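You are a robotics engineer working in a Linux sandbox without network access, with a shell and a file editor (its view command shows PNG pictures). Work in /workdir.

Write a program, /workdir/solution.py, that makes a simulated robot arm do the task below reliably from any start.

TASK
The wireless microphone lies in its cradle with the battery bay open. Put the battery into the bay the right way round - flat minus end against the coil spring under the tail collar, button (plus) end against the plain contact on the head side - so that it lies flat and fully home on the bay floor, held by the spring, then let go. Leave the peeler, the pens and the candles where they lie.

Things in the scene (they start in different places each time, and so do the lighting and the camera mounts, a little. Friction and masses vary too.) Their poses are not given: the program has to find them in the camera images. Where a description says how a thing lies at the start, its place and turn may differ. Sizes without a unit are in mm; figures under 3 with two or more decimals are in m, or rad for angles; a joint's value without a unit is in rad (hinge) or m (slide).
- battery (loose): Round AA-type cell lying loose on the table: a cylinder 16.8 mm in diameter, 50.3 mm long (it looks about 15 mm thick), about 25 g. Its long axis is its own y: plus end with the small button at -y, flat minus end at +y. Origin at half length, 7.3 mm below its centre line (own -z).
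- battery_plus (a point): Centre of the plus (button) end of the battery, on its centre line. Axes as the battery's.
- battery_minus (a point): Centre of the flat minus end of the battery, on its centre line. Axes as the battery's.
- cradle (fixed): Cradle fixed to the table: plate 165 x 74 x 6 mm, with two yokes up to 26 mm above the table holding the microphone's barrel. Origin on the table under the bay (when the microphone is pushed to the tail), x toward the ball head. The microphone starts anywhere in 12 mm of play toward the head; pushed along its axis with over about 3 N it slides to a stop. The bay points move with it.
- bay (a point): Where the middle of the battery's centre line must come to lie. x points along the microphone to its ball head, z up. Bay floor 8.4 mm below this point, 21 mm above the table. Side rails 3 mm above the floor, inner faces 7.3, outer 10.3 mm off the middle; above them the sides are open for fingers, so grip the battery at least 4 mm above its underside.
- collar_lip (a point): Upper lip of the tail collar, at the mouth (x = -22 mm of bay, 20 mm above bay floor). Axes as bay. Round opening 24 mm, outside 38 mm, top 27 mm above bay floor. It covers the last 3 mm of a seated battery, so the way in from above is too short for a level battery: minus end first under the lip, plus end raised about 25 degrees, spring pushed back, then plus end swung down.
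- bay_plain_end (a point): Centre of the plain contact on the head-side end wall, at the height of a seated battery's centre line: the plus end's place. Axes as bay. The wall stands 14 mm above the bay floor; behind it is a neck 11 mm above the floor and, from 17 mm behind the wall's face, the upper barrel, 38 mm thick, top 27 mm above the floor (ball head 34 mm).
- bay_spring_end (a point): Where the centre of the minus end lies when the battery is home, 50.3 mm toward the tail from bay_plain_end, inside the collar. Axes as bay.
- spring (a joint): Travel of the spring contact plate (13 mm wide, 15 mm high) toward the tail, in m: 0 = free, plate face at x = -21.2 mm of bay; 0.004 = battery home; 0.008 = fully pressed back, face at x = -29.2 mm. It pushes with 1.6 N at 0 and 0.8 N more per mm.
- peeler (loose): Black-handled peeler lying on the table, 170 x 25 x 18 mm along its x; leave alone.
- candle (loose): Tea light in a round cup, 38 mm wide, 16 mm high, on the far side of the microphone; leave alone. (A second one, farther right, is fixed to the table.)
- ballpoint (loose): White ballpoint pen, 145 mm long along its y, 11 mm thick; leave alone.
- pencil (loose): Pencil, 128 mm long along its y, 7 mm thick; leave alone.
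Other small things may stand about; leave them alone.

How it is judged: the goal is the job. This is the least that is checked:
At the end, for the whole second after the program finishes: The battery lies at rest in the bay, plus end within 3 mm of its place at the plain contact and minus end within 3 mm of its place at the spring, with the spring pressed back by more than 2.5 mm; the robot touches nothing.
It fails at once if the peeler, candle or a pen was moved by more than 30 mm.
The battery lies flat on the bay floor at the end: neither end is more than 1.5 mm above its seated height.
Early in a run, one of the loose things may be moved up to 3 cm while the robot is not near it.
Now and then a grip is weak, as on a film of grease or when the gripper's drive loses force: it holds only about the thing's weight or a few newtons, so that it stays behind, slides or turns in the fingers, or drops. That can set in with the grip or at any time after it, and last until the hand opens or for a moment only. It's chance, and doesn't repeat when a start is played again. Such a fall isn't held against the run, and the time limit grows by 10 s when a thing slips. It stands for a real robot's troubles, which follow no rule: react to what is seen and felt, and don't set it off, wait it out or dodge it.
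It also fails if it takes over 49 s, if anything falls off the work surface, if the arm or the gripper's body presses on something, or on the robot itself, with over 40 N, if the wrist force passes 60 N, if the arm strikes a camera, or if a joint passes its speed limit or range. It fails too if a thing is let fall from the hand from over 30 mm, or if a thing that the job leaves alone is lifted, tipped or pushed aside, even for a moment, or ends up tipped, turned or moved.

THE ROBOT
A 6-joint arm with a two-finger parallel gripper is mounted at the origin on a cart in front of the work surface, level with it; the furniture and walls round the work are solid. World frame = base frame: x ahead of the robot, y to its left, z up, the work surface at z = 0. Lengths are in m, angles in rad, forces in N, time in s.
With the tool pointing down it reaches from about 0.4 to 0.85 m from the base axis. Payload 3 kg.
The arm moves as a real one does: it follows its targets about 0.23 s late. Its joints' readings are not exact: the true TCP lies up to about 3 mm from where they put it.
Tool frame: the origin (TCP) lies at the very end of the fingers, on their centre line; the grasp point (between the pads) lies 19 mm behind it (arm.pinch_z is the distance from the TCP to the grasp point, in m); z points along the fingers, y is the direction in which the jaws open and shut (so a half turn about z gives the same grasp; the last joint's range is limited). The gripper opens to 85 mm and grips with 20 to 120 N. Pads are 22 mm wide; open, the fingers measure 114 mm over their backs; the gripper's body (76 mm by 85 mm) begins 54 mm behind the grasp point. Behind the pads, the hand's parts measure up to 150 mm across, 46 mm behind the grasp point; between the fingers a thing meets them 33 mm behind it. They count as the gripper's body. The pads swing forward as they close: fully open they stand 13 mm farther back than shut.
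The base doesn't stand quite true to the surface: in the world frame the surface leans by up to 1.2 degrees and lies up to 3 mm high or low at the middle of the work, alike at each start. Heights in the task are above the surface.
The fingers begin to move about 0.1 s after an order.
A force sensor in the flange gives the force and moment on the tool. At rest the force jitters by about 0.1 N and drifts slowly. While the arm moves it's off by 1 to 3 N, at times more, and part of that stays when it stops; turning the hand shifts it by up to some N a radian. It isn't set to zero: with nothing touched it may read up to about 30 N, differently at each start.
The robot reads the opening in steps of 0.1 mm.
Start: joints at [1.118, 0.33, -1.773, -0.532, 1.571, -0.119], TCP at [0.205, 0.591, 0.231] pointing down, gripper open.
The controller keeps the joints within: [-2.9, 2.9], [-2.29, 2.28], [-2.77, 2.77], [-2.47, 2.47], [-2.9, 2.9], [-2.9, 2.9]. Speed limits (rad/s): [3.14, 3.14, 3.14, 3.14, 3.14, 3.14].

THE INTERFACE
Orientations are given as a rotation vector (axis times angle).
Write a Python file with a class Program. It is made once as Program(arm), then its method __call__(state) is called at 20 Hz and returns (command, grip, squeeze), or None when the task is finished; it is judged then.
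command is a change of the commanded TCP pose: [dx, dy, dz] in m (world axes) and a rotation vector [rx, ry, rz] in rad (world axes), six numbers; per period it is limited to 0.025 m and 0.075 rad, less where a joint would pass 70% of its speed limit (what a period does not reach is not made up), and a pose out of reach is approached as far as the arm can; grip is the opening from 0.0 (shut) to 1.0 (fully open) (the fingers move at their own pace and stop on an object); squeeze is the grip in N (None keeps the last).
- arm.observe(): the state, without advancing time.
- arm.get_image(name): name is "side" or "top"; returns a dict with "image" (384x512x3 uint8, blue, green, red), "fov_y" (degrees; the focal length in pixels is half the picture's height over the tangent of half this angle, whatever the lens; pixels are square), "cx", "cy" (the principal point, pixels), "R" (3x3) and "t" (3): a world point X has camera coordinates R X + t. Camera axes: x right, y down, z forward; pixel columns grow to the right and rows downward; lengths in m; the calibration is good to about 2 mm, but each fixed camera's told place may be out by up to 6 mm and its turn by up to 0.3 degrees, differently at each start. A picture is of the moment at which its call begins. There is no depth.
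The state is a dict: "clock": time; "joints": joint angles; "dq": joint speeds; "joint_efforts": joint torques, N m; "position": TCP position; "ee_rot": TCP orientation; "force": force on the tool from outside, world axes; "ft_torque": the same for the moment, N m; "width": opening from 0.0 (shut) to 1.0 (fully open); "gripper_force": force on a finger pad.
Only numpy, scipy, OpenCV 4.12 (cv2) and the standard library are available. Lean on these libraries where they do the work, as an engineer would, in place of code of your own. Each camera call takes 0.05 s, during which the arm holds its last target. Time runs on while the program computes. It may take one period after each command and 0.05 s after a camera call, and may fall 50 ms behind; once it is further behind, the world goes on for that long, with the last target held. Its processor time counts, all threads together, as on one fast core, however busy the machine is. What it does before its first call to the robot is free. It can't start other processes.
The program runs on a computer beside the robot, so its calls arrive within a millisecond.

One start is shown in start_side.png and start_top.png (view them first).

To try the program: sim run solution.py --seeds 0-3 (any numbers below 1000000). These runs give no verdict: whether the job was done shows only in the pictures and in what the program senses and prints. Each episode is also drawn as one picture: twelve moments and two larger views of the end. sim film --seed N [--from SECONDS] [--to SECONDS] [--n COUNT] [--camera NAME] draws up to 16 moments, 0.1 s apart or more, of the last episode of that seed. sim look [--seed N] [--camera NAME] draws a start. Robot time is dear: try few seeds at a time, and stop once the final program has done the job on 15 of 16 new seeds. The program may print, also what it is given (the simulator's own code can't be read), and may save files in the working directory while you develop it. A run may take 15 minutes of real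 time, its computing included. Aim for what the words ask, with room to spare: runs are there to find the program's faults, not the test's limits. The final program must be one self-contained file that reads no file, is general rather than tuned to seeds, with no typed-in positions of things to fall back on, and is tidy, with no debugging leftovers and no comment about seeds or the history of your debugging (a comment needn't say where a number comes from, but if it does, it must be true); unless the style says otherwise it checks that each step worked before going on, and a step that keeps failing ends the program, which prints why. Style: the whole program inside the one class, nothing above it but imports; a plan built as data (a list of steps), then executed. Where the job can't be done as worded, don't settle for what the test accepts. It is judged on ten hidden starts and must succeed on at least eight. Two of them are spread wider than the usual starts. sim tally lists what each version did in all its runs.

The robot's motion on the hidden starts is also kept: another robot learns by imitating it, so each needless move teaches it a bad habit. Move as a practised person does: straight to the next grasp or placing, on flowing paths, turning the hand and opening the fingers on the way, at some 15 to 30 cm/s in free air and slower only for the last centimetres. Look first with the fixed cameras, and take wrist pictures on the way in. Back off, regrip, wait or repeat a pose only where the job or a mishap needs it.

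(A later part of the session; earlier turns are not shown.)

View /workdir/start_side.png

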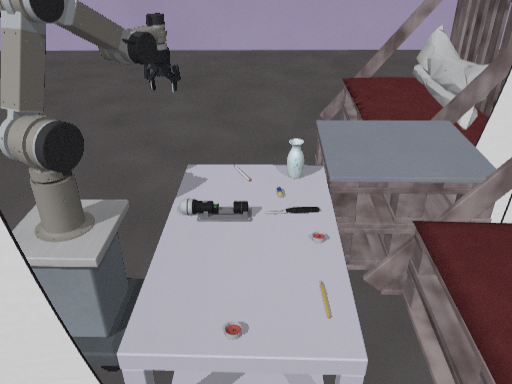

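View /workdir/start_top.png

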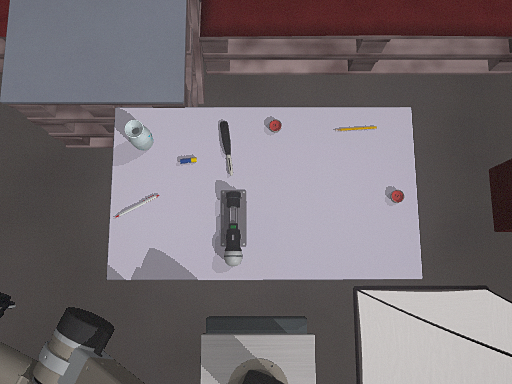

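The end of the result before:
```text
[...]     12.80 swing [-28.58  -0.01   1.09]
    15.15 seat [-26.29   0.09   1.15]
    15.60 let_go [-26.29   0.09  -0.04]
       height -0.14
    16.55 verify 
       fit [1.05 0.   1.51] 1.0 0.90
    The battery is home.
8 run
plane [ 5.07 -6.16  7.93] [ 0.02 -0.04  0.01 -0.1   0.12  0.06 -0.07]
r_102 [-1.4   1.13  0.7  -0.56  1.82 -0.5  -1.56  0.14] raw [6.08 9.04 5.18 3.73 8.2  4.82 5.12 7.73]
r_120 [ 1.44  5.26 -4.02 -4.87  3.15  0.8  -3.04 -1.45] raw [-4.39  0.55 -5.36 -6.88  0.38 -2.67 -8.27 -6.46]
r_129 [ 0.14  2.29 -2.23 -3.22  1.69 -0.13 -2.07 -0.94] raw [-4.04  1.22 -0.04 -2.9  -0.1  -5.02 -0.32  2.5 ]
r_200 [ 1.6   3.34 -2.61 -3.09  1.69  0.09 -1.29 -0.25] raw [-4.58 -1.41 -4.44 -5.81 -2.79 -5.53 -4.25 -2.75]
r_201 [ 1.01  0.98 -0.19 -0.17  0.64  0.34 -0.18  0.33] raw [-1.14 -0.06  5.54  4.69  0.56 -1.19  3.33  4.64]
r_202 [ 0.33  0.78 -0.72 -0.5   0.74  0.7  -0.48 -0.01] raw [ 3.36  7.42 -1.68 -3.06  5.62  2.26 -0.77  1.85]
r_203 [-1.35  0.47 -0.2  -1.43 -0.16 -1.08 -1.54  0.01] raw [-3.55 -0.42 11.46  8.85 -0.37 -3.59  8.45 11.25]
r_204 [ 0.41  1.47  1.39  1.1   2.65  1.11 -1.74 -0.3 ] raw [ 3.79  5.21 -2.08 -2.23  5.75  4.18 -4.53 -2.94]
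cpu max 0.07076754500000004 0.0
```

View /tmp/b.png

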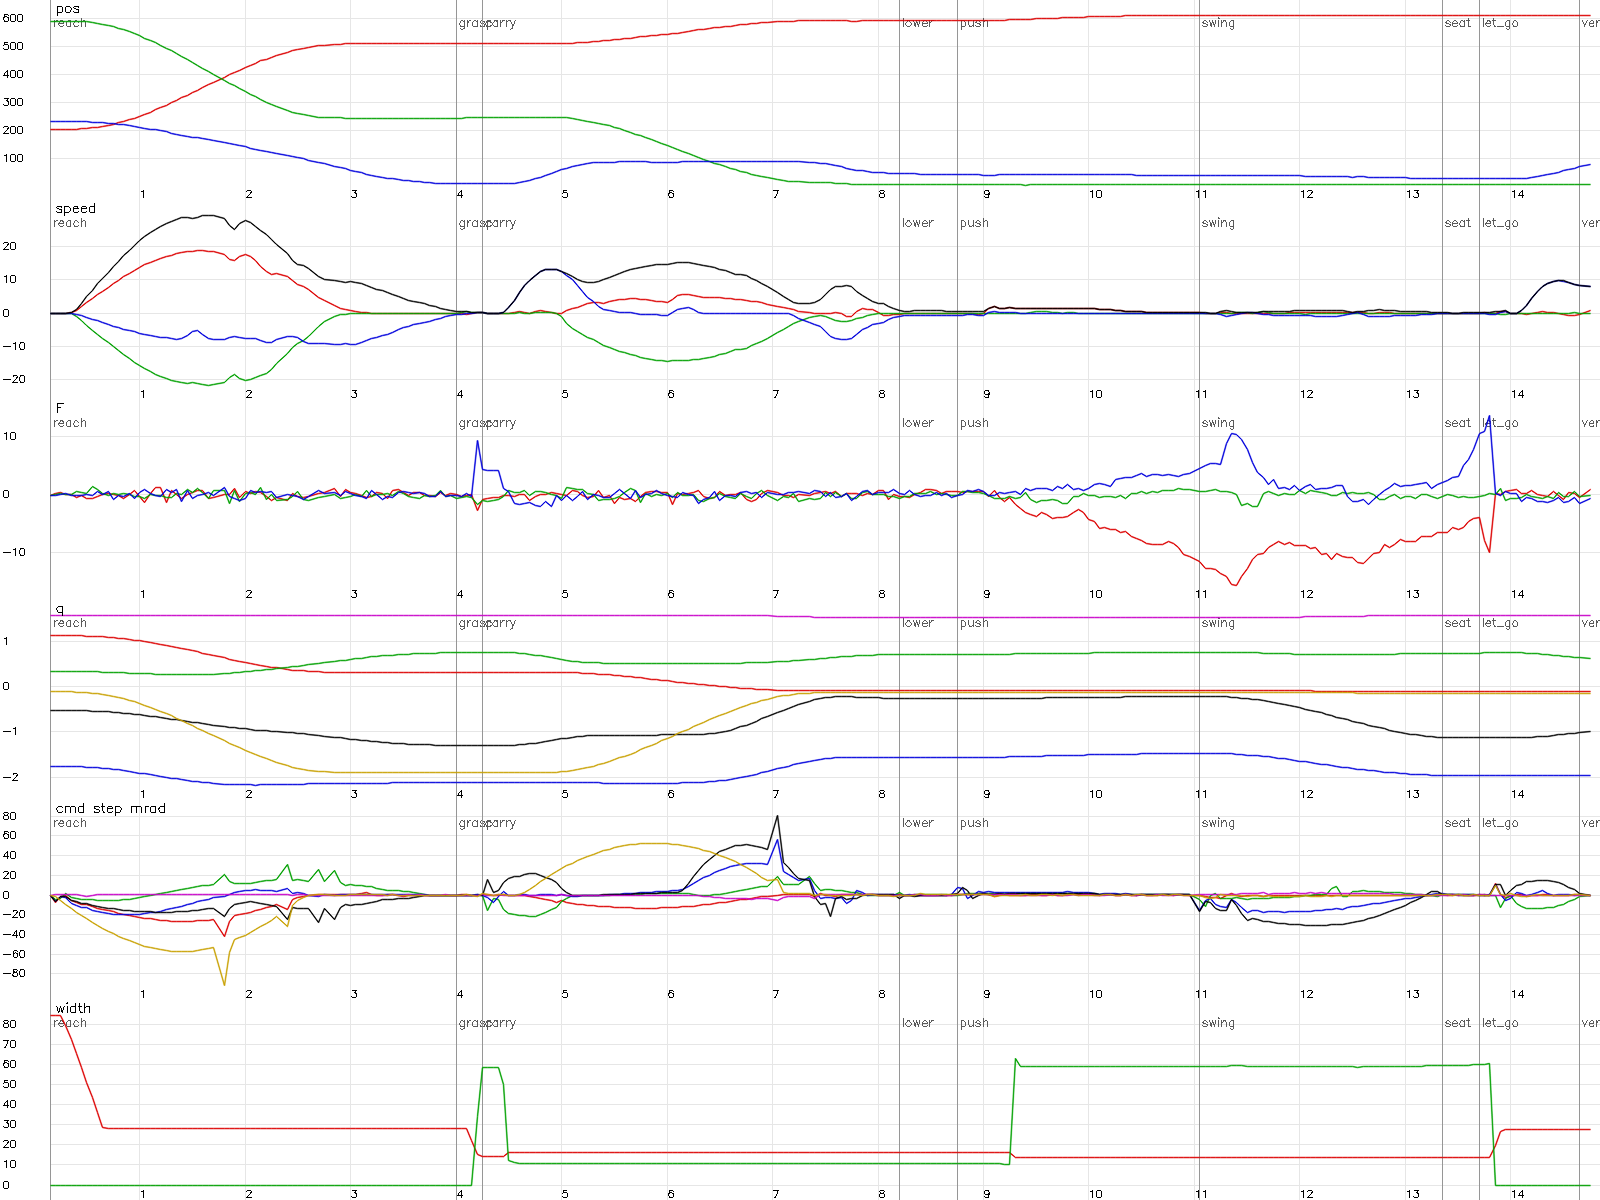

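```bash
cd /workdir && wc -l solution.py && sed -n 1,460p solution.py
```

```bash
cd /workdir && sed -n 460,1000p solution.py
```

```text
1063 solution.py
import cv2
import numpy as np
from scipy.ndimage import map_coordinates
from scipy.optimize import least_squares, minimize
from scipy.spatial.transform import Rotation
from scipy.special import expit


class Program:
    """Put the battery into the microphone's bay, minus end first.

    A frame is a pair (origin, rotation matrix). The battery's frame has its origin at the
    middle of the minus face, x toward the plus end and z up. A pose of the hand is the vector
    (x, y, z, tilt about world x, tilt about world y, yaw), with the yaw not wrapped.
    """

    PERIOD = 0.05
    MAX_SETBACKS = 4

    # The work surface, z = a + b x + c y, measured by touch; it is alike at each start.
    SURFACE = np.array([0.00507, -0.00616, 0.00793])

    # Battery: the label is yellow at the flat minus end and blue up to the button.
    LENGTH, RADIUS, LABEL_RADIUS = 0.0503, 0.0084, 0.0073
    LABEL_EDGES = (0.0, 0.0163, 0.049)

    # Microphone, in the bay's frame.
    BAY_HEIGHT = 0.0294
    MOUTH_X, WALL_X, SPRING_STOP_X, GREEN_X = -0.022, 0.02515, -0.0292, 0.0346
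    WALL_HEIGHT, PLATE_HEIGHT, PLAY = 0.014, 0.006, 0.012

    # Hand.
    FULL_OPENING, FINGER_THICKNESS, SQUEEZE = 0.085, 0.0145, 60.0
    GRIP = np.array([0.029, 0.0, -0.0028])  # the TCP in the held battery's frame
    GRIP_SETTLING = 0.0005  # the grip comes out this much shallower than it is aimed
    CAP_RADIUS, CAP_SPAN = 0.0306, (-0.290, -0.246)  # the wrist's dark cap, along tool z

    # Insertion.
    ENTRY_TILT = np.radians(25)
    ENTRY_X = -0.017
    ABOVE_RAILS, ABOVE_FLOOR = 0.0045, 0.001
    STOP_FORCE, SEAT_FORCE, BUMP_FORCE, JAM_FORCE = 11.0, 9.0, 10.0, 35.0

    # Arm, identified from its readings.
    JOINT_AXES = np.array([[0, 0, 1], [0, 1, 0], [0, -1, 0], [0, 1, 0], [0, 0, 1], [0, -1, 0]])
    LINKS = np.array([[0, 0.0742, 0.27552], [0, 0, 0.3619], [0, 0, 0.31484],
                      [0, 0, 0.23202], [0, -0.2269, 0], [0, 0, 0]])
    FLANGE = np.array([[0, -1, 0], [0, 0, -1], [1, 0, 0]])
    JOINT_LIMITS = np.array([2.9, 2.28, 2.77, 2.47, 2.9, 2.9]) - 0.015
    WRIST_RANGE = 2.86
    START_SAG = np.array([0.6, 0.55, 0.1, 0.7, 0.0, 1.6]) * 1e-3  # joints minus targets at rest
    DRY_FRICTION = np.array([15.4, 29.4, 16.0, 7.67, 1.56, 1.32])
    VISCOUS_FRICTION = np.array([7.7, 12.7, 5.4, 3.2, 0.6, 0.5])
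    HALF_BAND = np.array([4.75, 4.75, 4.75, 4.75, 3.8, 3.3]) * 1e-3  # servo error that overcomes it
    FOLLOW = 0.29  # share of the way to its target that the servo goes in a period
    WIND_UP = 0.2  # share of its error that the servo's integrator gains in a period

    def __init__(self, arm):
        cv2.setNumThreads(1)
        self.arm = arm
        self.job = None
        self.up = self._unit(np.r_[-self.SURFACE[1:], 1.0])

        # A step returns None if it worked, or else what went wrong; then its remedy takes the
        # place of the rest of the plan.
        self.fetch = [self.reach, self.grasp]
        self.bring = [self.carry, self.lower]
        self.insert = [self.push, self.swing, self.seat, self.let_go, self.verify]
        self.start_over = [self.let_go, self.stand_back, self.reassess]
        self.plan = [self.survey] + self.fetch + self.bring + self.insert
        self.remedies = {
            self.survey: list(self.plan),
            self.reach: self.start_over,
            self.grasp: self.start_over,
            self.carry: [self.put_down] + self.start_over,
            self.lower: self.start_over,
            self.push: [self.back_out] + self.start_over,
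            self.swing: [self.back_out] + self.start_over,
            self.seat: self.start_over,
            self.verify: [self.stand_back, self.reassess],
            self.put_down: self.start_over,
            self.reassess: [self.stand_back, self.reassess],
            self.press: self.start_over,
        }

    def __call__(self, state):
        self.state = state
        if self.job is None:
            self._start()
            self.job = self._execute()
        self._feel()
        if next(self.job, "over") == "over":
            return None
        return self._servo(), self.opening / self.FULL_OPENING, self.SQUEEZE

    def _start(self):
        joints = self.state["joints"] - self.START_SAG
        self.aimed = self.wanted = self.followed = joints
        self.sent = [joints, joints]
        self.sent_at = self.state["clock"] - self.PERIOD
        self.band_side = np.zeros(6)
        self.delicate = False
        self._hold(self._pose(*self._forward(joints)[:2], joints[0] - joints[5]))
        self.opening = self.FULL_OPENING
        self.in_air = True
        self.bias = np.r_[np.zeros(3), self.state["force"]]
        self.bias_spread = np.diag([9.0] * 3 + [100.0] * 3)
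        self.cap_views = []
        self.top_error = np.zeros(6)
        self.side_shift = np.zeros(2)
        self.on_table = True
        self.span = 2 * self.RADIUS  # of what is to go between the pads
        self.shift_seen = False
        self.mic_pixels = None

    def _execute(self):
        setbacks = 0
        while self.plan:
            self.step = self.plan.pop(0)
            trouble = yield from self.step()
            if trouble:
                print(f"{self.step.__name__}: {trouble}")
                setbacks += 1
                if setbacks > self.MAX_SETBACKS:
                    print("Giving up: the job keeps failing.")
                    return
                self._stop()
                self.plan = list(self.remedies[self.step])
        print("The battery is home.")

    # ------------------------------------------------------------------ steps of the job

    def survey(self):
        """Find the microphone and the battery before moving."""
        top, side = self._look("top"), self._look("side")
        yield
        if not self._find_microphone(top):
            return "the microphone is not to be seen"
        self.first_side, self.first_mic_pixels = side, self.mic_pixels
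        if not self._start_watching(top, side):
            return "the battery is not to be seen"

    def reach(self):
        """Go to the battery; on the way, watch it and calibrate the top camera on the wrist."""
        self.in_air = True
        looks = self._plan_reach()
        while not self._arrived(0.001):
            if looks and self._now() >= looks[0][0]:
                shot = self._look(looks.pop(0)[1])
                if shot["name"] == "top":
                    self._calibrate_top(shot)
                if self.on_table:
                    self._watch_battery(shot)
                target = self._grasp_pose(self.goal[5])
                distance, turn = np.linalg.norm(target[:3] - self.goal[:3]), abs(target[5] - self.goal[5])
                time_left = self.straddle_time - self._now()
                if (distance < 0.003 and turn < 0.1) or 0.25 + 10 * distance + turn < time_left:
                    self._aim(target, np.clip(time_left, 0.25, 0.8))
                else:
                    self._hold(self._pose_now())
                    looks = self._plan_reach()
            if np.linalg.norm(self.force) > self.BUMP_FORCE:
                return "the hand bumped into something"
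            yield

    def grasp(self):
        """Close on the battery; open and close once more if the grip feels weak."""
        self.in_air = False
        ready = self.opening
        for opening, limit in ((0.0, 0.6), (ready, 0.3), (0.0, 0.6)):
            self.opening = opening
            deadline = self._now() + limit
            while self._now() < deadline:
                yield
                if opening == 0.0 and self._holding() and self._grip_is_firm():
                    if self.on_table:
                        self.free_spot = self.goal
                    return None
            if opening == 0.0 and not self._holding():
                return "the fingers missed the battery"
        return "the grip stays weak"

    def carry(self):
        """Lift the battery, take it over the bay and tilt it, checking how it sits in the hand."""
        entry = self._entry_pose()
        over = np.r_[entry[:2], entry[2] + 0.042, self.goal[3:5], entry[5]]
        lift = np.r_[self.goal[:2], over[2], self.goal[3:]]
        travel = max(self._pace(lift, over), 1.0)
        self._aim(lift, 0.8)
        self._aim(over, travel, delay=0.35)
        self._aim(np.r_[over[:3], entry[3:]], 1.3, delay=travel - 0.6)
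        self._aim(entry, 0.9, delay=travel + 0.25)
        start = self._now()
        looks = [(start + travel + 0.25, "top"), (start + travel + 0.55, "side")]
        while not self._arrived(0.0012):
            self.in_air = self._now() > start + 0.7
            if looks and self._now() >= looks[0][0]:
                name = looks.pop(0)[1]
                shot = self._look(name)
                if name == "top":
                    self._calibrate_top(shot)
                    self._aim(self._entry_pose(), 0.4)
                    self._calibrate_side()
                elif self._has_shifted(shot):
                    return "the battery has shifted in the fingers"
            if trouble := self._grip_trouble():
                return trouble
            if self.in_air and np.linalg.norm(self.force) > self.BUMP_FORCE:
                return "the battery bumped into something"
            yield

    def lower(self):
        """Feel the minus end down between the rails."""
        self.place = np.array([self.ENTRY_X, 0.0, self.ABOVE_RAILS])
        self.tilt = self.ENTRY_TILT
        self.in_air = False
        deadline = self._now() + 2.8
        while True:
            force = self._bay_force()
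            if self.place[2] <= self.ABOVE_FLOOR and np.abs(force[1:]).max() < 3.0:
                return None
            if self._now() > deadline:
                return "the battery does not go between the rails"
            sink = np.clip(0.002 * (3.5 - force[2]), -0.002, 0.007)
            sink = min(sink, (self.place[2] - self.ABOVE_FLOOR + 1e-6) / self.PERIOD)
            if trouble := self._guide(0.0, self._centre(force), -sink):
                return trouble
            yield

    def push(self):
        """Slide under the lip until microphone and spring are both at their stops."""
        self.in_air = False
        start, sprung = self._now(), []
        while True:
            force = self._bay_force()
            if force[0] > self.STOP_FORCE:
                break
            if self.place[0] < self.SPRING_STOP_X - self.PLAY - 0.004:
                return "the spring's stop is not felt"
            if force[0] > 4.0:
                sprung.append(self.place[0])
            self.tilt = min(self.tilt + 0.15 * self.PERIOD, self.ENTRY_TILT)
            speed = np.clip(0.003 * (8.5 - force[0]), 0.003, 0.014) * self._ease((self._now() - start + 0.1) / 0.4)
            if trouble := self._guide(-speed, self._centre(force), self._give(force[2], 3.5)):
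                return trouble
            yield
        if not sprung or sprung[0] - self.place[0] < 0.003:
            return "something other than the spring stops the battery"
        origin, axes = self._bay()
        pushed = origin + axes[:, 0] * (self.place[0] - self.SPRING_STOP_X), axes
        if self._has_shifted(self._look("side"), self._microphone_parts(pushed)[:1]):
            return "the battery has shifted in the fingers"

    def swing(self):
        """Swing the plus end down past the wall, then let the spring come most of the way back."""
        start_tilt, progress, duration = self.tilt, 0.0, 2.2
        deadline = self._now() + 2 * duration
        past_wall = None
        while progress < 1.0:
            force = self._bay_force()
            if self._now() > deadline:
                return "the plus end does not pass the wall"
            progress += self.PERIOD / duration * np.clip((14.0 - force[2]) / 6.0, 0.0, 1.0)
            self.tilt = start_tilt * (1.0 - self._ease(progress))
            if self.tilt > np.radians(9):
                along = np.clip(0.0004 * (force[0] - self.STOP_FORCE), -0.002, 0.003)
            else:
                past_wall = past_wall or progress
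                along = 0.002 / ((1.0 - past_wall) * duration)
            if trouble := self._guide(along, self._centre(force), self._give(force[2], 7.0)):
                return trouble
            yield

    def seat(self):
        """Press the battery onto the floor."""
        deadline = self._now() + 4.0
        while self._bay_force()[2] < self.SEAT_FORCE or abs(self._bay_force()[1]) > 3.5:
            force = self._bay_force()
            if self._height_in_bay() - self.GRIP[2] < -0.0015:
                break
            if self._now() > deadline:
                return "the battery does not settle between the rails"
            sink = np.clip(0.0006 * (self.SEAT_FORCE + 2.0 - force[2]), -0.002, 0.003)
            if trouble := self._guide(0.0, self._centre(force), -sink):
                return trouble
            yield
        self.floor_felt = -0.0014 < self._height_in_bay() - self.GRIP[2] < 0.0008

    def let_go(self):
        """Open the fingers and draw them clear."""
        self.in_air = False
        self.delicate = False
        was_holding = self._holding()
        self.opening = self._open_width(self.span)
        if was_holding:
            deadline = self._now() + 0.4
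            while self._width() < self.span + 0.003 and self._now() < deadline:
                yield
        away = -self._frame(self.goal)[1][:, 2]
        rise = max(0.085 - self._height(self.goal[:3]), 0.0) / away[2]
        if rise > 0.005:
            self._aim(self.goal + np.r_[rise * away, 0, 0, 0], 0.8)
        yield from self._finish_moving()

    def verify(self):
        """Check in the side picture that the battery lies level in the bay."""
        yield
        origin, axes = self._bay()
        home = (origin + axes[:, 0] * (self.place[0] + 0.002), axes)
        side = self._look("side")
        found, match = self._fit_battery([side], home, "xzp", self._microphone_parts())
        centre = self._in_bay(found, self.LENGTH / 2)
        pitch = np.arcsin(found[1][:, 0] @ axes[:, 2])
        if match < 0.5 or abs(centre[2] - 0.001) > 0.004 or abs(pitch) > np.radians(9):
            return "the battery is not seen lying in the bay"
        if not self.floor_felt:
            print("verify: the floor was not felt where it should be")
            self.plan = [self.press, self.let_go]

    # ------------------------------------------------------------------ steps after a mishap

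    def put_down(self):
        """Lay a badly held battery on a free spot of the table."""
        if not self._holding():
            return None
        height = max(self.goal[2], self._bay()[0][2] + 0.06)
        raised = np.r_[self.goal[:2], height, self.goal[3:]]
        over = np.r_[self.free_spot[:2], height, self.free_spot[3:]]
        if not self.on_table:
            over[5] += self._wrist_angle(over) - self._wrist_angle(raised)
        rise = 0.2 + 8 * (height - self.goal[2])
        travel = self._pace(raised, over)
        self._aim(raised, rise)
        self._aim(over, travel, delay=rise / 2)
        self._aim(np.r_[over[:2], self.free_spot[2] + 0.028, over[3:]], 0.7, delay=rise / 2 + travel - 0.2)
        while self._moving() and self._holding():
            if np.linalg.norm(self.force) > 2 * self.BUMP_FORCE:
                return "the battery is caught on something"
            yield
        self._hold(self._pose_now())
        self.in_air, self.delicate = False, True
        while self._height(self.goal[:3]) > 0.002 and self.force[2] < 3.0 and self._holding():
            speed = 0.02 if self._height(self.goal[:3]) > 0.012 else 0.01
            self._hold(self.goal - [0, 0, speed * self.PERIOD, 0, 0, 0])
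            yield
        self._stop()

    def back_out(self):
        """Ease the spring off, so that it cannot shoot the battery out once that is let go."""
        if self.tilt < np.radians(15):
            return None
        limit = self.place[0] + 0.01
        while self._holding() and self._bay_force()[0] > 1.5 and self.place[0] < limit:
            self.tilt = min(self.tilt + 0.2 * self.PERIOD, self.ENTRY_TILT)
            if self._guide(0.012, 0.0, self._give(self._bay_force()[2], 3.0)):
                break
            yield

    def stand_back(self):
        """Swing the arm aside so that the top camera sees the battery and the microphone."""
        self.in_air = True
        spots = [self.goal[:3], self._bay()[0]]
        side = self._look("side")
        if (pixels := self._spot_battery(side)) is not None:
            spots.append(self._on_level(side, pixels[1], self.RADIUS))
        bearing = min(max(np.arctan2(y, x) for x, y, _ in spots) + 0.4, 1.2)
        yaw = np.clip(self.goal[5], bearing - 2.8, bearing + 2.5)
        aside = np.array([0.55 * np.cos(bearing), 0.55 * np.sin(bearing), 0.14, 0, 0, yaw])
        self._aim(aside, self._pace(self.goal, aside))
        yield from self._finish_moving()

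    def reassess(self):
        """See where the battery has got to, and plan the rest of the job from there."""
        yield
        top, side = self._look("top"), self._look("side")
        self._find_microphone(top)
        self._calibrate_side()
        found = self._find_battery_in_space(top, side)
        if found is None:
            return "the battery is not to be seen"
        self.battery, self.on_table, self.span = found, False, 2 * self.RADIUS
        minus, plus = self._in_bay(found, 0.0), self._in_bay(found, self.LENGTH)
        in_bay = (max(abs(minus[1]), abs(plus[1])) < 0.006 and minus[2] < 0.004
                  and -0.035 < minus[0] < 0.0 < plus[0])
        if in_bay and plus[2] < 0.011:
            self.place = np.array([minus[0] - 0.002, 0.0, 0.0])
            self.plan = [self.press, self.let_go]
        elif in_bay:
            # It leans from the floor onto the wall.
            self.tilt = np.arctan2(self.WALL_HEIGHT, self.WALL_X - minus[0] - 0.003)
            self.place = np.array([minus[0] - self.RADIUS * np.sin(self.tilt), 0.0, 0.0])
            self.battery = self._battery_at(self.place, self.tilt)
            self.place[2] = self.ABOVE_FLOOR
            self.plan = self.fetch + self.insert
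        elif self._over_cradle(self._footprint(found, 2 * self.RADIUS)).any():
            self._choose_rescue_grasp(top)
            self.plan = self.fetch + [self.put_down] + self.start_over
        elif self._start_watching(top, side):
            self.plan = self.fetch + self.bring + self.insert
        else:
            return "the battery does not lie flat on the table"

    def press(self):
        """Press a battery that is caught between spring and wall flat, with the shut fingers."""
        self.in_air, self.opening = True, 0.0
        origin, axes = self._bay()
        middle = origin + axes[:, 0] * (self.place[0] + 0.03) + axes[:, 1] * self.place[1]
        options = [self._pose(middle + 0.02 * self.up, axes @ np.diag([sign, -sign, -1]), self.goal[5])
                   for sign in (1, -1)]
        start = min(options, key=lambda pose: abs(pose[5] - self.goal[5]) + 9 * self._overturn(pose))
        over = np.r_[start[:2], start[2] + 0.03, start[3:]]
        travel = self._pace(self.goal, over)
        self._aim(over, travel)
        self._aim(start, 0.7, delay=travel - 0.3)
        yield from self._finish_moving()
        self.in_air, self.delicate = False, True
        while self._bay_force()[2] < 14.0 and self._height_in_bay() > self.RADIUS - 0.003:
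            speed = 0.004 if self._height_in_bay() < self.RADIUS + 0.003 else 0.008
            self._hold(self.goal - np.r_[speed * self.PERIOD * self.up, 0, 0, 0])
            yield
        self._stop()
        if not -0.002 < self._height_in_bay() - self.RADIUS < 0.0006:
            return "the battery does not go flat"

    # ------------------------------------------------------------------ grasp and insertion

    def _plan_reach(self):
        """Choose the grasp that turns the wrist least, set off, and give the times for looking."""
        options = []
        for self.facing in (1, -1):
            for turn in (-np.pi, np.pi):
                exact = self._hand_pose(self.battery, turn)
                pick = self._grasp_pose(turn)
                for entry_turn in (-np.pi, np.pi):
                    entry = self._hand_pose(self._battery_at(np.zeros(3), 0.0), entry_turn)
                    skew = abs(pick[5] - exact[5])
                    cost = (0.6 * abs(pick[5] - self.goal[5]) + abs(entry[5] - pick[5]) + 15 * skew
                            + 100 * self._overturn(entry, margin=0.15))
                    options.append((cost, self.facing, pick[5], entry[5], skew))
        _, self.facing, yaw, self.bay_yaw, skew = min(options)
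        self.opening = self._open_width(self.span) + 0.03 * skew
        target = self._grasp_pose(yaw)
        upward = np.r_[self.battery[1][:, 2], 0, 0, 0]
        height = np.clip(self.goal[2] - target[2], 0.04, 0.09)
        travel = self._pace(self.goal, target + height * upward)
        descent = 0.45 + 9 * height
        descent_start = travel - 0.4 * min(descent, travel)
        self._aim(target + height * upward, travel)
        self._aim(target + 0.014 * upward, descent, delay=descent_start)
        self._aim(target, 0.7, delay=descent_start + descent - 0.3)
        self.straddle_time = self._now() + descent_start + descent - 0.1
        looks = (-0.8, "top"), (-0.2, "top"), (0.1, "side"), (0.25, "top")
        return [(self._now() + travel + offset, name) for offset, name in looks if travel > max(0.3 - offset, 0.8)]

    def _open_width(self, span):
        return 1.25 * span + 0.007

    def _grasp_pose(self, yaw_near):
        """The hand on the battery; where the wrist cannot turn so far, the pads align it."""
        pose = self._hand_pose(self.battery, yaw_near)
```

```text
        pose = self._hand_pose(self.battery, yaw_near)
        pose[2] -= self.GRIP_SETTLING
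        pose[5] += np.sign(self._wrist_angle(pose)) * self._overturn(pose)
        return pose

    def _wrist_angle(self, pose):
        bearing = np.arctan2(pose[1], pose[0]) - np.arcsin(self.LINKS[0, 1] / np.hypot(*pose[:2]))
        return bearing - pose[5]

    def _overturn(self, pose, margin=0.0):
        return max(abs(self._wrist_angle(pose)) + margin - self.WRIST_RANGE, 0.0)

    def _hand_pose(self, battery, yaw_near):
        origin, axes = battery
        hand = axes @ np.diag([self.facing, -self.facing, -1])
        return self._pose(origin + axes @ self.GRIP, hand, yaw_near)

    def _battery_at(self, place, tilt):
        """The battery's frame, given in the bay the x of the top of its minus face, its y, the
        height of that face's bottom above the floor, and how far the plus end is raised."""
        origin, axes = self._bay()
        centre = place + self.RADIUS * np.array([np.sin(tilt), 0.0, np.cos(tilt) - 1.0])
        return origin + axes @ centre, axes @ Rotation.from_euler("y", -tilt).as_matrix()

    def _entry_pose(self):
        place = np.array([self.ENTRY_X, 0.0, self.ABOVE_RAILS])
        return self._hand_pose(self._battery_at(place, self.ENTRY_TILT), self.bay_yaw)

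    def _guide(self, *velocity):
        """Move the held battery in the bay for one period; say so if something is amiss."""
        if trouble := self._grip_trouble():
            return trouble
        if np.linalg.norm(self.force) > self.JAM_FORCE or abs(self.place[1]) > 0.006:
            return "the battery is jammed"
        self.delicate = True
        self.place = self.place + np.array(velocity) * self.PERIOD
        self._hold(self._hand_pose(self._battery_at(self.place, self.tilt), self.goal[5]))

    @staticmethod
    def _give(force, tolerated, readiness=0.0004):
        """The speed at which to yield to a force."""
        return np.clip(readiness * (force - np.clip(force, -tolerated, tolerated)), -0.003, 0.003)

    def _centre(self, force):
        """The speed at which to let the rails guide the battery; the fingers are soft that way."""
        return self._give(force[1], 1.2, readiness=0.0012)

    def _bay_force(self):
        return self.force @ self._bay()[1]

    def _height_in_bay(self):
        return (self.state["position"] - self._bay()[0]) @ self.up

    def _in_bay(self, battery, along):
        origin, axes = self._bay()
        return (battery[0] + along * battery[1][:, 0] - origin) @ axes

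    def _over_cradle(self, points):
        """Which points lie over the cradle's plate or the microphone's head."""
        origin, axes = self._bay()
        x, y, _ = ((points - origin) @ axes).T
        return (-0.082 < x) & (x < 0.15) & (np.abs(y) < np.where(x < 0.099, 0.039, 0.029))

    def _footprint(self, frame, span):
        """Points on the open fingers and between them, for a grasp of a battery's frame."""
        reach = self._open_width(span) / 2 + self.FINGER_THICKNESS
        fingers = self._box(frame, self.GRIP[0] + np.array([-0.011, 0.011]), np.linspace(-reach, reach, 7), (0.0,))
        return np.vstack([fingers, self._ends(frame)]) if span < self.LENGTH else fingers

    def _choose_rescue_grasp(self, top):
        """For a battery on or at the cradle: the grasp, by its sides or by its ends, that keeps
        the fingers clear of the microphone and above the plate, and a free spot to lay it on."""
        origin, axes = self._bay()
        middle = self._ends(self.battery).mean(axis=0)
        if self._height(middle) < self.PLATE_HEIGHT + self.RADIUS + 0.005:
            along = self.battery[1][:, 0] - self.up * (self.battery[1][:, 0] @ self.up)
            raised = self.up * (self.PLATE_HEIGHT + 0.0012 - self._height(middle))
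            options = []
            for span, direction, back in ((2 * self.RADIUS, along, 0.0), (self.LENGTH, np.cross(self.up, along), 0.003)):
                level = self._axes_along(direction)
                for slide in (-0.008, 0.0, 0.008):
                    frame = middle + raised + level @ (np.array([slide, 0.0, -back]) - self.GRIP), level
                    x, y, _ = ((self._footprint(frame, span)[:14] - origin) @ axes).T
                    room = np.hypot(x - np.clip(x, -0.05, 0.12), y).min()
                    options.append((min(room, 0.03) - 0.1 * abs(slide) - back / 3, span, frame))
            _, self.span, self.battery = max(options, key=lambda option: option[0])
        edges = cv2.morphologyEx(top["colour"].min(axis=2), cv2.MORPH_GRADIENT, np.ones((3, 3))) > 0.15
        room = cv2.distanceTransform(top["work"] * ~edges, cv2.DIST_L2, 3)
        spots = [np.array([x, y, 0.0]) for x in np.arange(0.46, 0.7, 0.02) for y in np.arange(-0.3, 0.3, 0.02)]
        columns, rows = self._project(top, np.array(spots)).astype(int).T
        merit = np.minimum(room[rows, columns], 25) - 10 * np.linalg.norm(spots - middle, axis=1)
        spot = spots[merit.argmax()]
        spot[2] = 0.005 - self._height(spot)
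        self.free_spot = np.r_[spot, 0.0, 0.0, 0.0]

    def _width(self):
        return self.state["width"] * self.FULL_OPENING

    def _holding(self):
        return self.opening == 0.0 and 0.003 < self._width() < self.span + 0.002

    def _grip_trouble(self):
        """Squeezed at its middle the battery reads 14 mm wide, and less at the pads' very tips."""
        if self._width() < 0.0128:
            return "the battery has slid out of the pads"

    def _grip_is_firm(self):
        return self.state["gripper_force"] > 0.6 * self.SQUEEZE

    def _feel(self):
        """Contact force: the reading less an offset, part of it fixed in the hand and part in
        the world, which a Kalman filter learns while the hand is in the air."""
        model = np.hstack([Rotation.from_rotvec(self.state["ee_rot"]).as_matrix(), np.eye(3)])
        self.force = self.state["force"] - model @ self.bias
        self.bias_spread = self.bias_spread + np.diag([0.0] * 3 + [0.003] * 3)
        if self.in_air and np.linalg.norm(self.force) < 4.0:
            spread = model @ self.bias_spread @ model.T + 0.36 * np.eye(3)
            gain = self.bias_spread @ model.T @ np.linalg.inv(spread)
            self.bias = self.bias + gain @ self.force
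            self.bias_spread = (np.eye(6) - gain @ model) @ self.bias_spread

    # ------------------------------------------------------------------ motion

    def _now(self):
        return self.state["clock"]

    @staticmethod
    def _ease(progress):
        progress = np.clip(progress, 0.0, 1.0)
        return progress * progress * (3.0 - 2.0 * progress)

    @staticmethod
    def _pace(start, end):
        """Duration of a move through free air."""
        change = end - start
        distance, turn = np.linalg.norm(change[:3]), np.linalg.norm(change[3:])
        return max(distance / 0.2, turn / 0.88, 0.5 + 3.0 * distance)

    def _hold(self, pose):
        self.goal, self.strokes = pose, []

    def _aim(self, pose, duration, delay=0.0):
        """Add a smooth stroke that ends at the pose. Strokes that overlap in time blend."""
        self.strokes.append((self._now() + delay, duration, pose - self.goal))
        self.goal = pose

    def _pose_now(self):
        left = [change * (1.0 - self._ease((self._now() - start) / duration))
                for start, duration, change in self.strokes]
        return self.goal - sum(left)

    def _moving(self):
        return any(self._now() < start + duration for start, duration, _ in self.strokes)

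    def _finish_moving(self):
        while self._moving():
            yield

    def _arrived(self, tolerance):
        """Whether the strokes are over, and the arm has caught up or has had the time to."""
        end = max(start + duration for start, duration, _ in self.strokes)
        near = np.linalg.norm(self.state["position"] - self.goal[:3]) < tolerance
        return self._now() > end + (0.0 if near else 0.8)

    def _stop(self):
        """End the motion: in contact, where the arm is; in the air, where it is bound."""
        pose = self._pose_now()
        if np.linalg.norm(self.force) > 4.0:
            self.wanted = self.state["joints"]
            pose = self._pose(*self._forward(self.wanted)[:2], pose[5])
        self._hold(pose)

    @staticmethod
    def _frame(pose):
        turn = Rotation.from_rotvec([pose[3], pose[4], 0.0]) * Rotation.from_euler("xz", [np.pi, pose[5]])
        return pose[:3], turn.as_matrix()

    @staticmethod
    def _pose(position, axes, yaw_near):
        lean = Rotation.align_vectors([-axes[:, 2]], [[0.0, 0.0, 1.0]])[0]
        x, y, _ = lean.inv().apply(axes[:, 0])
        yaw = yaw_near + (np.arctan2(y, x) - yaw_near + np.pi) % (2 * np.pi) - np.pi
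        return np.r_[position, lean.as_rotvec()[:2], yaw]

    def _forward(self, joints):
        """The TCP's position, axes and Jacobian."""
        turns = Rotation.from_rotvec(self.JOINT_AXES * joints[:, None]).as_matrix()
        position, axes, pivots, spins = np.zeros(3), np.eye(3), [], []
        for turn, axis, link in zip(turns, self.JOINT_AXES, self.LINKS):
            pivots.append(position)
            spins.append(axes @ axis)
            axes = axes @ turn
            position = position + axes @ link
        jacobian = np.hstack([np.cross(spins, position - np.array(pivots)), spins]).T
        return position, axes @ self.FLANGE, jacobian

    @staticmethod
    def _difference(start, end):
        return np.r_[end[0] - start[0], Rotation.from_matrix(end[1] @ start[1].T).as_rotvec()]

    def _inverse(self, frame, joints):
        for _ in range(3):
            *reached, jacobian = self._forward(joints)
            step = np.linalg.solve(jacobian.T @ jacobian + 1e-5 * np.eye(6),
                                   jacobian.T @ self._difference(reached, frame))
            joints = np.clip(joints + step, -self.JOINT_LIMITS, self.JOINT_LIMITS)
        return joints

    @staticmethod
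    def _gravity_torque(joints):
        upper = joints[1]
        fore = upper - joints[2]
        last = fore + joints[3]
        wrist = -5.66 * np.sin(last) - 0.6 * np.cos(last)
        elbow = wrist - 20.6 * np.sin(fore)
        return np.array([0.0, elbow - 44.9 * np.sin(upper), -elbow, wrist, 0.0, 0.0])

    def _servo(self):
        """The command for this period, with the joints' dry friction made up for.

        A joint that reverses stands still until its target has crossed a dead band worth some
        5 mm at the TCP, and in contact the arm's own integrator does not help. The torques tell
        where in its band each joint is; the target is put at the edge the joint has to go to.
        """
        state = self.state
        for _ in range(max(round((self._now() - self.sent_at) / self.PERIOD), 1) - 1):
            self.followed = self.followed + self.FOLLOW * (self.sent[0] - self.followed)
            self.wanted = self.wanted + self.FOLLOW * (self.aimed - self.wanted)
            self.sent = [self.sent[1], self.sent[1]]
        self.sent_at = self._now()

        # Where the joints should be when this command takes effect.
        self.aimed = self._inverse(self._frame(self._pose_now()), self.aimed)
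        advance = (0.7 if self.delicate else self.FOLLOW) * (self.aimed - self.wanted)
        speed = np.abs(advance).max() / self.PERIOD
        slow = np.clip((0.35 - speed) / 0.15, 0.0, 1.0)
        winding = self.WIND_UP * slow * np.clip((6.0 - np.linalg.norm(self.force)) / 2.0, 0.0, 1.0)

        # Run the servo's model through the two commands that are still on their way.
        joints, followed = state["joints"], self.followed
        friction = state["joint_efforts"] - self._gravity_torque(joints) - self.VISCOUS_FRICTION * state["dq"]
        integral = joints + friction / self.DRY_FRICTION * self.HALF_BAND - followed
        for target in self.sent:
            integral = integral + winding * (followed - joints)
            followed = followed + self.FOLLOW * (target - followed)
            joints = np.clip(joints, followed + integral - self.HALF_BAND, followed + integral + self.HALF_BAND)

        # A joint that has come to rest beyond its place with nothing touched has to turn back.
        if np.linalg.norm(self.force) < 2.5:
            astray = self.wanted - joints
            self.band_side = self.band_side + np.where(np.abs(astray) > 0.001, 0.4 * np.sign(astray), 0.0)
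        self.band_side = np.clip(self.band_side + advance / 0.0003, -1.0, 1.0)

        share = 1.0 if self.delicate else slow
        shortfall = self.wanted - followed + share * (self.band_side * self.HALF_BAND - integral)
        target = followed + (advance + 0.4 * shortfall - share * winding * (followed - joints)) / self.FOLLOW
        target = np.clip(target, -self.JOINT_LIMITS, self.JOINT_LIMITS)
        self.wanted = self.wanted + advance

        # Stay inside what one period can do, so that the command is carried out in full.
        last = self.sent[1]
        start = self._forward(last)[:2]
        command = self._difference(start, self._forward(target)[:2])
        excess = max(np.linalg.norm(command[:3]) / 0.024, np.linalg.norm(command[3:]) / 0.072,
                     np.abs(target - last).max() / 0.1, 1.0)
        target = last + (target - last) / excess
        self.followed = self.followed + self.FOLLOW * (self.sent[0] - self.followed)
        self.sent = [last, target]
        return self._difference(start, self._forward(target)[:2])

    # ------------------------------------------------------------------ cameras

    def _look(self, name):
        """A picture in which the table is white, with the hand's frame at that moment."""
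        state = self.arm.observe()
        shot = dict(self.arm.get_image(name), name=name)
        self.state = self.arm.observe()
        shot["hand"] = state["position"], Rotation.from_rotvec(state["ee_rot"]).as_matrix()
        shot["twist"] = self._forward(state["joints"])[2] @ state["dq"]
        shot["focal"] = shot["image"].shape[0] / 2 / np.tan(np.radians(shot["fov_y"]) / 2)
        outline = self._project(shot, np.array([[0.3, -0.45, 0], [0.85, -0.45, 0], [0.85, 0.45, 0], [0.3, 0.45, 0]]))
        shot["work"] = cv2.fillConvexPoly(np.zeros(shot["image"].shape[:2], np.uint8), outline.astype(np.int32), 1)
        table = np.percentile(shot["image"][shot["work"] > 0][::7], 70, axis=0)
        shot["colour"] = shot["image"] / table.astype(np.float32)
        return shot

    def _camera(self, shot, error=None):
        """The corrected camera: its place, its rotation and its principal point."""
        place, turn, centre = -shot["R"].T @ shot["t"], shot["R"], np.array([shot["cx"], shot["cy"]])
        if shot["name"] == "side":
            return place, turn, centre + self.side_shift
        error = self.top_error if error is None else error
        return place + error[:3], cv2.Rodrigues(error[3:])[0] @ turn, centre

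    def _project(self, shot, points, error=None):
        place, turn, centre = self._camera(shot, error)
        seen = (points - place) @ turn.T
        return seen[..., :2] / seen[..., 2:] * shot["focal"] + centre

    def _ray(self, shot, pixel):
        place, turn, centre = self._camera(shot)
        return place, self._unit(np.r_[(pixel - centre) / shot["focal"], 1.0] @ turn)

    def _height(self, point):
        return point @ self.up - self.SURFACE[0]

    def _on_level(self, shot, pixel, height):
        place, direction = self._ray(shot, pixel)
        return place + direction * (height - self._height(place)) / (direction @ self.up)

    @staticmethod
    def _unit(vector):
        return vector / np.linalg.norm(vector)

    def _axes_along(self, direction):
        x = self._unit(direction)
        y = self._unit(np.cross(self.up, x))
        return np.column_stack([x, y, np.cross(x, y)])

    @staticmethod
    def _rings(frame, stations, radius):
        """Circles round a frame's x axis; their convex hull is a cylinder."""
        angles = np.linspace(0, 2 * np.pi, 24, endpoint=False)
        local = [np.c_[np.full(24, x), radius * np.cos(angles), radius * np.sin(angles)] for x in stations]
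        return frame[0] + np.array(local) @ frame[1].T

    @staticmethod
    def _box(frame, xs, ys, zs):
        return frame[0] + np.array([[x, y, z] for x in xs for y in ys for z in zs]) @ frame[1].T

    @staticmethod
    def _hull(pixels):
        """Corners, sides and outward normals of the pixels' convex hull."""
        corners = cv2.convexHull(pixels.reshape(-1, 2).astype(np.float32))[:, 0].astype(float)
        sides = np.roll(corners, -1, axis=0) - corners
        return corners, sides, sides[:, ::-1] * [1, -1] / np.hypot(*sides.T)[:, None]

    def _outside(self, pixels, query):
        """How far the query pixels lie outside the pixels' convex hull; negative inside."""
        corners, _, normals = self._hull(pixels)
        return (query @ normals.T - (corners * normals).sum(axis=1)).max(axis=-1)

    def _align_outline(self, shot, parts, anchors, contrast, may_turn=False, underside=True):
        """Slide the outline of some convex parts onto a dark shape in the picture.

        Gives where the anchor points then lie in the picture, and how strong the edge is.
        """
        shapes = [self._project(shot, part) for part in parts]
        points, normals = [], []
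        for shape in shapes:
            corners, sides, outward = self._hull(shape)
            lengths = np.hypot(*sides.T)
            ends = np.cumsum(lengths)
            along = np.arange(0.0, ends[-1], 0.7)
            side = np.searchsorted(ends, along)
            edge = corners[side] + sides[side] * (1 - (ends[side] - along) / lengths[side])[:, None]
            free = underside | (outward[side, 1] < 0.4)
            for other in shapes:
                if other is not shape:
                    free &= self._outside(other, edge) > 0.7
            points.append(edge[free])
            normals.append(outward[side][free])
        points, normals = np.vstack(points), np.vstack(normals)
        anchors = self._project(shot, anchors)
        low, high = points.min(axis=0).astype(int) - 10, points.max(axis=0).astype(int) + 10
        if low.min() < 0 or np.any(high >= shot["image"].shape[1::-1]):
            return anchors, 0.0
        patch = shot["colour"][low[1]:high[1], low[0]:high[0]].max(axis=2)
        black = np.percentile(patch, 4)
        patch = cv2.GaussianBlur(np.clip((patch - black) / (contrast * (1 - black)), 0, 1), (0, 0), 0.8)
        probes = np.array([points + 0.8 * normals, points - 0.8 * normals])
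        middle = points.mean(axis=0)

        def moved(pixels, x, y, turn=0.0):
            return pixels + [x, y] + (pixels - middle)[..., ::-1] * [-turn, turn] / 30

        def weakness(motion):
            at = moved(probes, *motion) - low
            outer, inner = map_coordinates(patch, [at[..., 1], at[..., 0]], order=1)
            return (inner - outer).mean()

        start = min(([x, y] for x in range(-6, 7) for y in range(-6, 7)), key=weakness) + [0] * may_turn
        simplex = start + 0.5 * np.eye(len(start) + 1, len(start), -1)
        best = minimize(weakness, start, method="Nelder-Mead", options={"initial_simplex": simplex, "xatol": 0.02})
        return moved(anchors, *best.x), -best.fun

    def _calibrate_top(self, top):
        """Correct the top camera's place and turn by where it sees the cap on the wrist.

        Motion blur makes the cap trail a little, so that delay is estimated as well.
        """
        position, axes = top["hand"]
        cap = self._rings((position, axes[:, [2, 0, 1]]), self.CAP_SPAN, self.CAP_RADIUS)
        centre = cap.mean(axis=(0, 1))
        pixel, strength = self._align_outline(top, [cap], centre, contrast=0.45)
        if strength < 0.15:
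            return
        velocity = top["twist"][:3] + np.cross(top["twist"][3:], centre - position)
        self.cap_views.append((top, centre, velocity, pixel, 0.2 if strength > 0.28 else 0.6))

        def misfit(values):
            error, delay = values[:6] * 1e-3, values[6] * 1e-3
            seen = [(self._project(shot, point - delay * speed, error) - found) / noise
                    for shot, point, speed, found, noise in self.cap_views]
            return np.concatenate([values / [3, 3, 3, 2.5, 2.5, 2.5, 6]] + seen)

        ends = self._project(top, self._ends(self.battery))
        self.top_error = least_squares(misfit, np.zeros(7), xtol=1e-3, max_nfev=4).x[:6] * 1e-3
        if self.on_table:
            minus, plus = (self._on_level(top, end, self.RADIUS) for end in ends)
            self.battery = minus, self._axes_along(plus - minus)

    def _calibrate_side(self):
        """Shift the side camera's picture so that it agrees with the top one on the microphone,
        whose underside is left out because it merges with its shadow."""
        bay = self._bay(self.first_mic_pixels)
        parts = self._microphone_parts(bay)
        pixel, _ = self._align_outline(self.first_side, parts, bay[0], contrast=1.0, underside=False)
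        self.side_shift = self.side_shift + pixel - self._project(self.first_side, bay[0])

    # ------------------------------------------------------------------ the microphone

    def _bay(self, mic_pixels=None):
        """The bay's frame, from two pixels on its axis and the latest calibration."""
        top, pixels = mic_pixels or self.mic_pixels
        origin, ahead = (self._on_level(top, pixel, self.BAY_HEIGHT) for pixel in pixels)
        return origin, self._axes_along(ahead - origin)

    def _microphone_parts(self, bay=None):
        """The black parts: tail collar, neck and upper barrel."""
        origin, axes = bay or self._bay()
        axis = origin - 0.0004 * self.up, axes
        return [self._rings(axis, (-0.064, self.MOUTH_X), 0.019),
                self._box(axis, (self.WALL_X, 0.043), (-0.013, 0.013), (-0.011, 0.005)),
                self._rings(axis, (0.042, 0.092), 0.019)]

    def _find_microphone(self, top):
        """Start from the green patch on the neck, then fit the outline of the black body."""
        blue, green, red = cv2.split(top["colour"])
        dark = 1.0 - np.clip(cv2.blur(red, (13, 13)), 0, 1)
        greenness = cv2.GaussianBlur(green - np.maximum(red, blue), (0, 0), 1.2) * dark * top["work"]
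        _, peak, _, pixel = cv2.minMaxLoc(greenness)
        if peak < 0.03:
            return False
        patch = self._on_level(top, np.array(pixel, float), self.BAY_HEIGHT)
        body = np.array([[x, y, 0.0] for x in np.r_[-0.095:-0.06:0.005, 0.01:0.055:0.005] for y in (-0.014, 0.014)])
        turns = [self._axes_along(np.array([np.cos(a), np.sin(a), 0.0])) for a in np.radians(np.arange(0, 360, 2))]
        at = self._project(top, patch + body @ np.transpose(turns, (0, 2, 1)))
        axes = turns[map_coordinates(red, [at[..., 1], at[..., 0]], order=1).mean(axis=1).argmin()]
        bay = patch - self.GREEN_X * axes[:, 0], axes
        for _ in range(2):
            anchors = bay[0] + np.outer([0.0, 0.05], bay[1][:, 0])
            pixels, strength = self._align_outline(top, self._microphone_parts(bay), anchors, 0.3, may_turn=True)
            bay = self._bay((top, pixels))
        if strength < 0.2:
            return False
        self.mic_pixels = top, pixels
        return True

    # ------------------------------------------------------------------ the battery

    @staticmethod
    def _label_colours(colour):
        blue, green, red = np.moveaxis(colour, -1, 0)
        return np.maximum([np.minimum(red, green) - blue, blue - np.maximum(red, green)], 0)

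    def _spot_battery(self, shot):
        """The middles of the yellow and the blue part in the picture, or None."""
        yellow, blue = (cv2.GaussianBlur(layer, (0, 0), 1.2) for layer in self._label_colours(shot["colour"]))
        both = blue * np.minimum(cv2.dilate(yellow, np.ones((19, 19))), 0.15) * shot["work"]
        _, peak, _, (x, y) = cv2.minMaxLoc(both)
        if peak < 0.002 or min(x, y) < 14:
            return None
        middles = []
        for layer in (yellow, blue):
            patch = layer[y - 14:y + 15, x - 14:x + 15]
            _, labels = cv2.connectedComponents((patch > 0.5 * patch.max()).astype(np.uint8))
            blob = np.argwhere(labels == labels.flat[patch.argmax()])
            middles.append(blob.mean(axis=0)[::-1] + [x - 14, y - 14])
        return middles

    def _battery_through(self, yellow, blue):
        axes = self._axes_along(blue - yellow)
        return blue - axes[:, 0] * np.mean(self.LABEL_EDGES[1:]), axes

    def _find_battery_on_table(self, shot, least_match):
        pixels = self._spot_battery(shot)
        if pixels is None:
            return None
        guess = self._battery_through(*(self._on_level(shot, pixel, self.RADIUS) for pixel in pixels))
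        found, match = self._fit_battery([shot], guess, "xyt")
        return found if match > least_match else None

    def _start_watching(self, top, side):
        """Find the battery lying on the table, and note where the side camera puts it."""
        found = self._find_battery_on_table(top, 0.6)
        self.on_table = found is not None
        if self.on_table:
            self.battery = found
            found = self._find_battery_on_table(side, 0.6)
            self.side_ends = found and self._ends(found)
        return self.on_table

    def _watch_battery(self, shot):
        """Follow the battery if it is moved. The side camera is trusted only for the change."""
        found = self._find_battery_on_table(shot, 0.82 if shot["name"] == "top" else 0.7)
        if found is None:
            return
        if shot["name"] == "top":
            change = self._ends(found) - self._ends(self.battery)
        elif self.side_ends is not None:
            change = self._ends(found) - self.side_ends
            if np.linalg.norm(change.mean(axis=0)) < 0.003 and np.abs(change).max() < 0.006:
                return
        else:
            return
        minus, plus = self._ends(self.battery) + change
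        self.battery = minus, self._axes_along(plus - minus)
        if self.side_ends is not None:
            self.side_ends = self.side_ends + change

    def _ends(self, battery):
        return battery[0] + np.outer([0.0, self.LENGTH], battery[1][:, 0])

    def _find_battery_in_space(self, top, side):
        """The battery from both cameras. Where the side one cannot see it, it is taken to lie
        on the table behind the microphone."""
        above, aside = self._spot_battery(top), self._spot_battery(side)
        if above is not None and aside is not None:
            middles, gaps = [], []
            for pixel, other_pixel in zip(above, aside):
                (place, ray), (other_place, other_ray) = self._ray(top, pixel), self._ray(side, other_pixel)
                depths, gap = np.linalg.lstsq(np.c_[ray, -other_ray], other_place - place, rcond=None)[:2]
                middles.append(place + depths[0] * ray)
                gaps.append(np.sqrt(gap[0]))
            if max(gaps) < 0.01:
                guess = self._battery_through(*middles)
                found, match = self._fit_battery([top, side], guess, "xyztp", self._microphone_parts())
                heights = self._height(self._ends(found))
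                if match > 0.4 and 0.002 < heights.min() and heights.max() < 0.08:
                    return found
```

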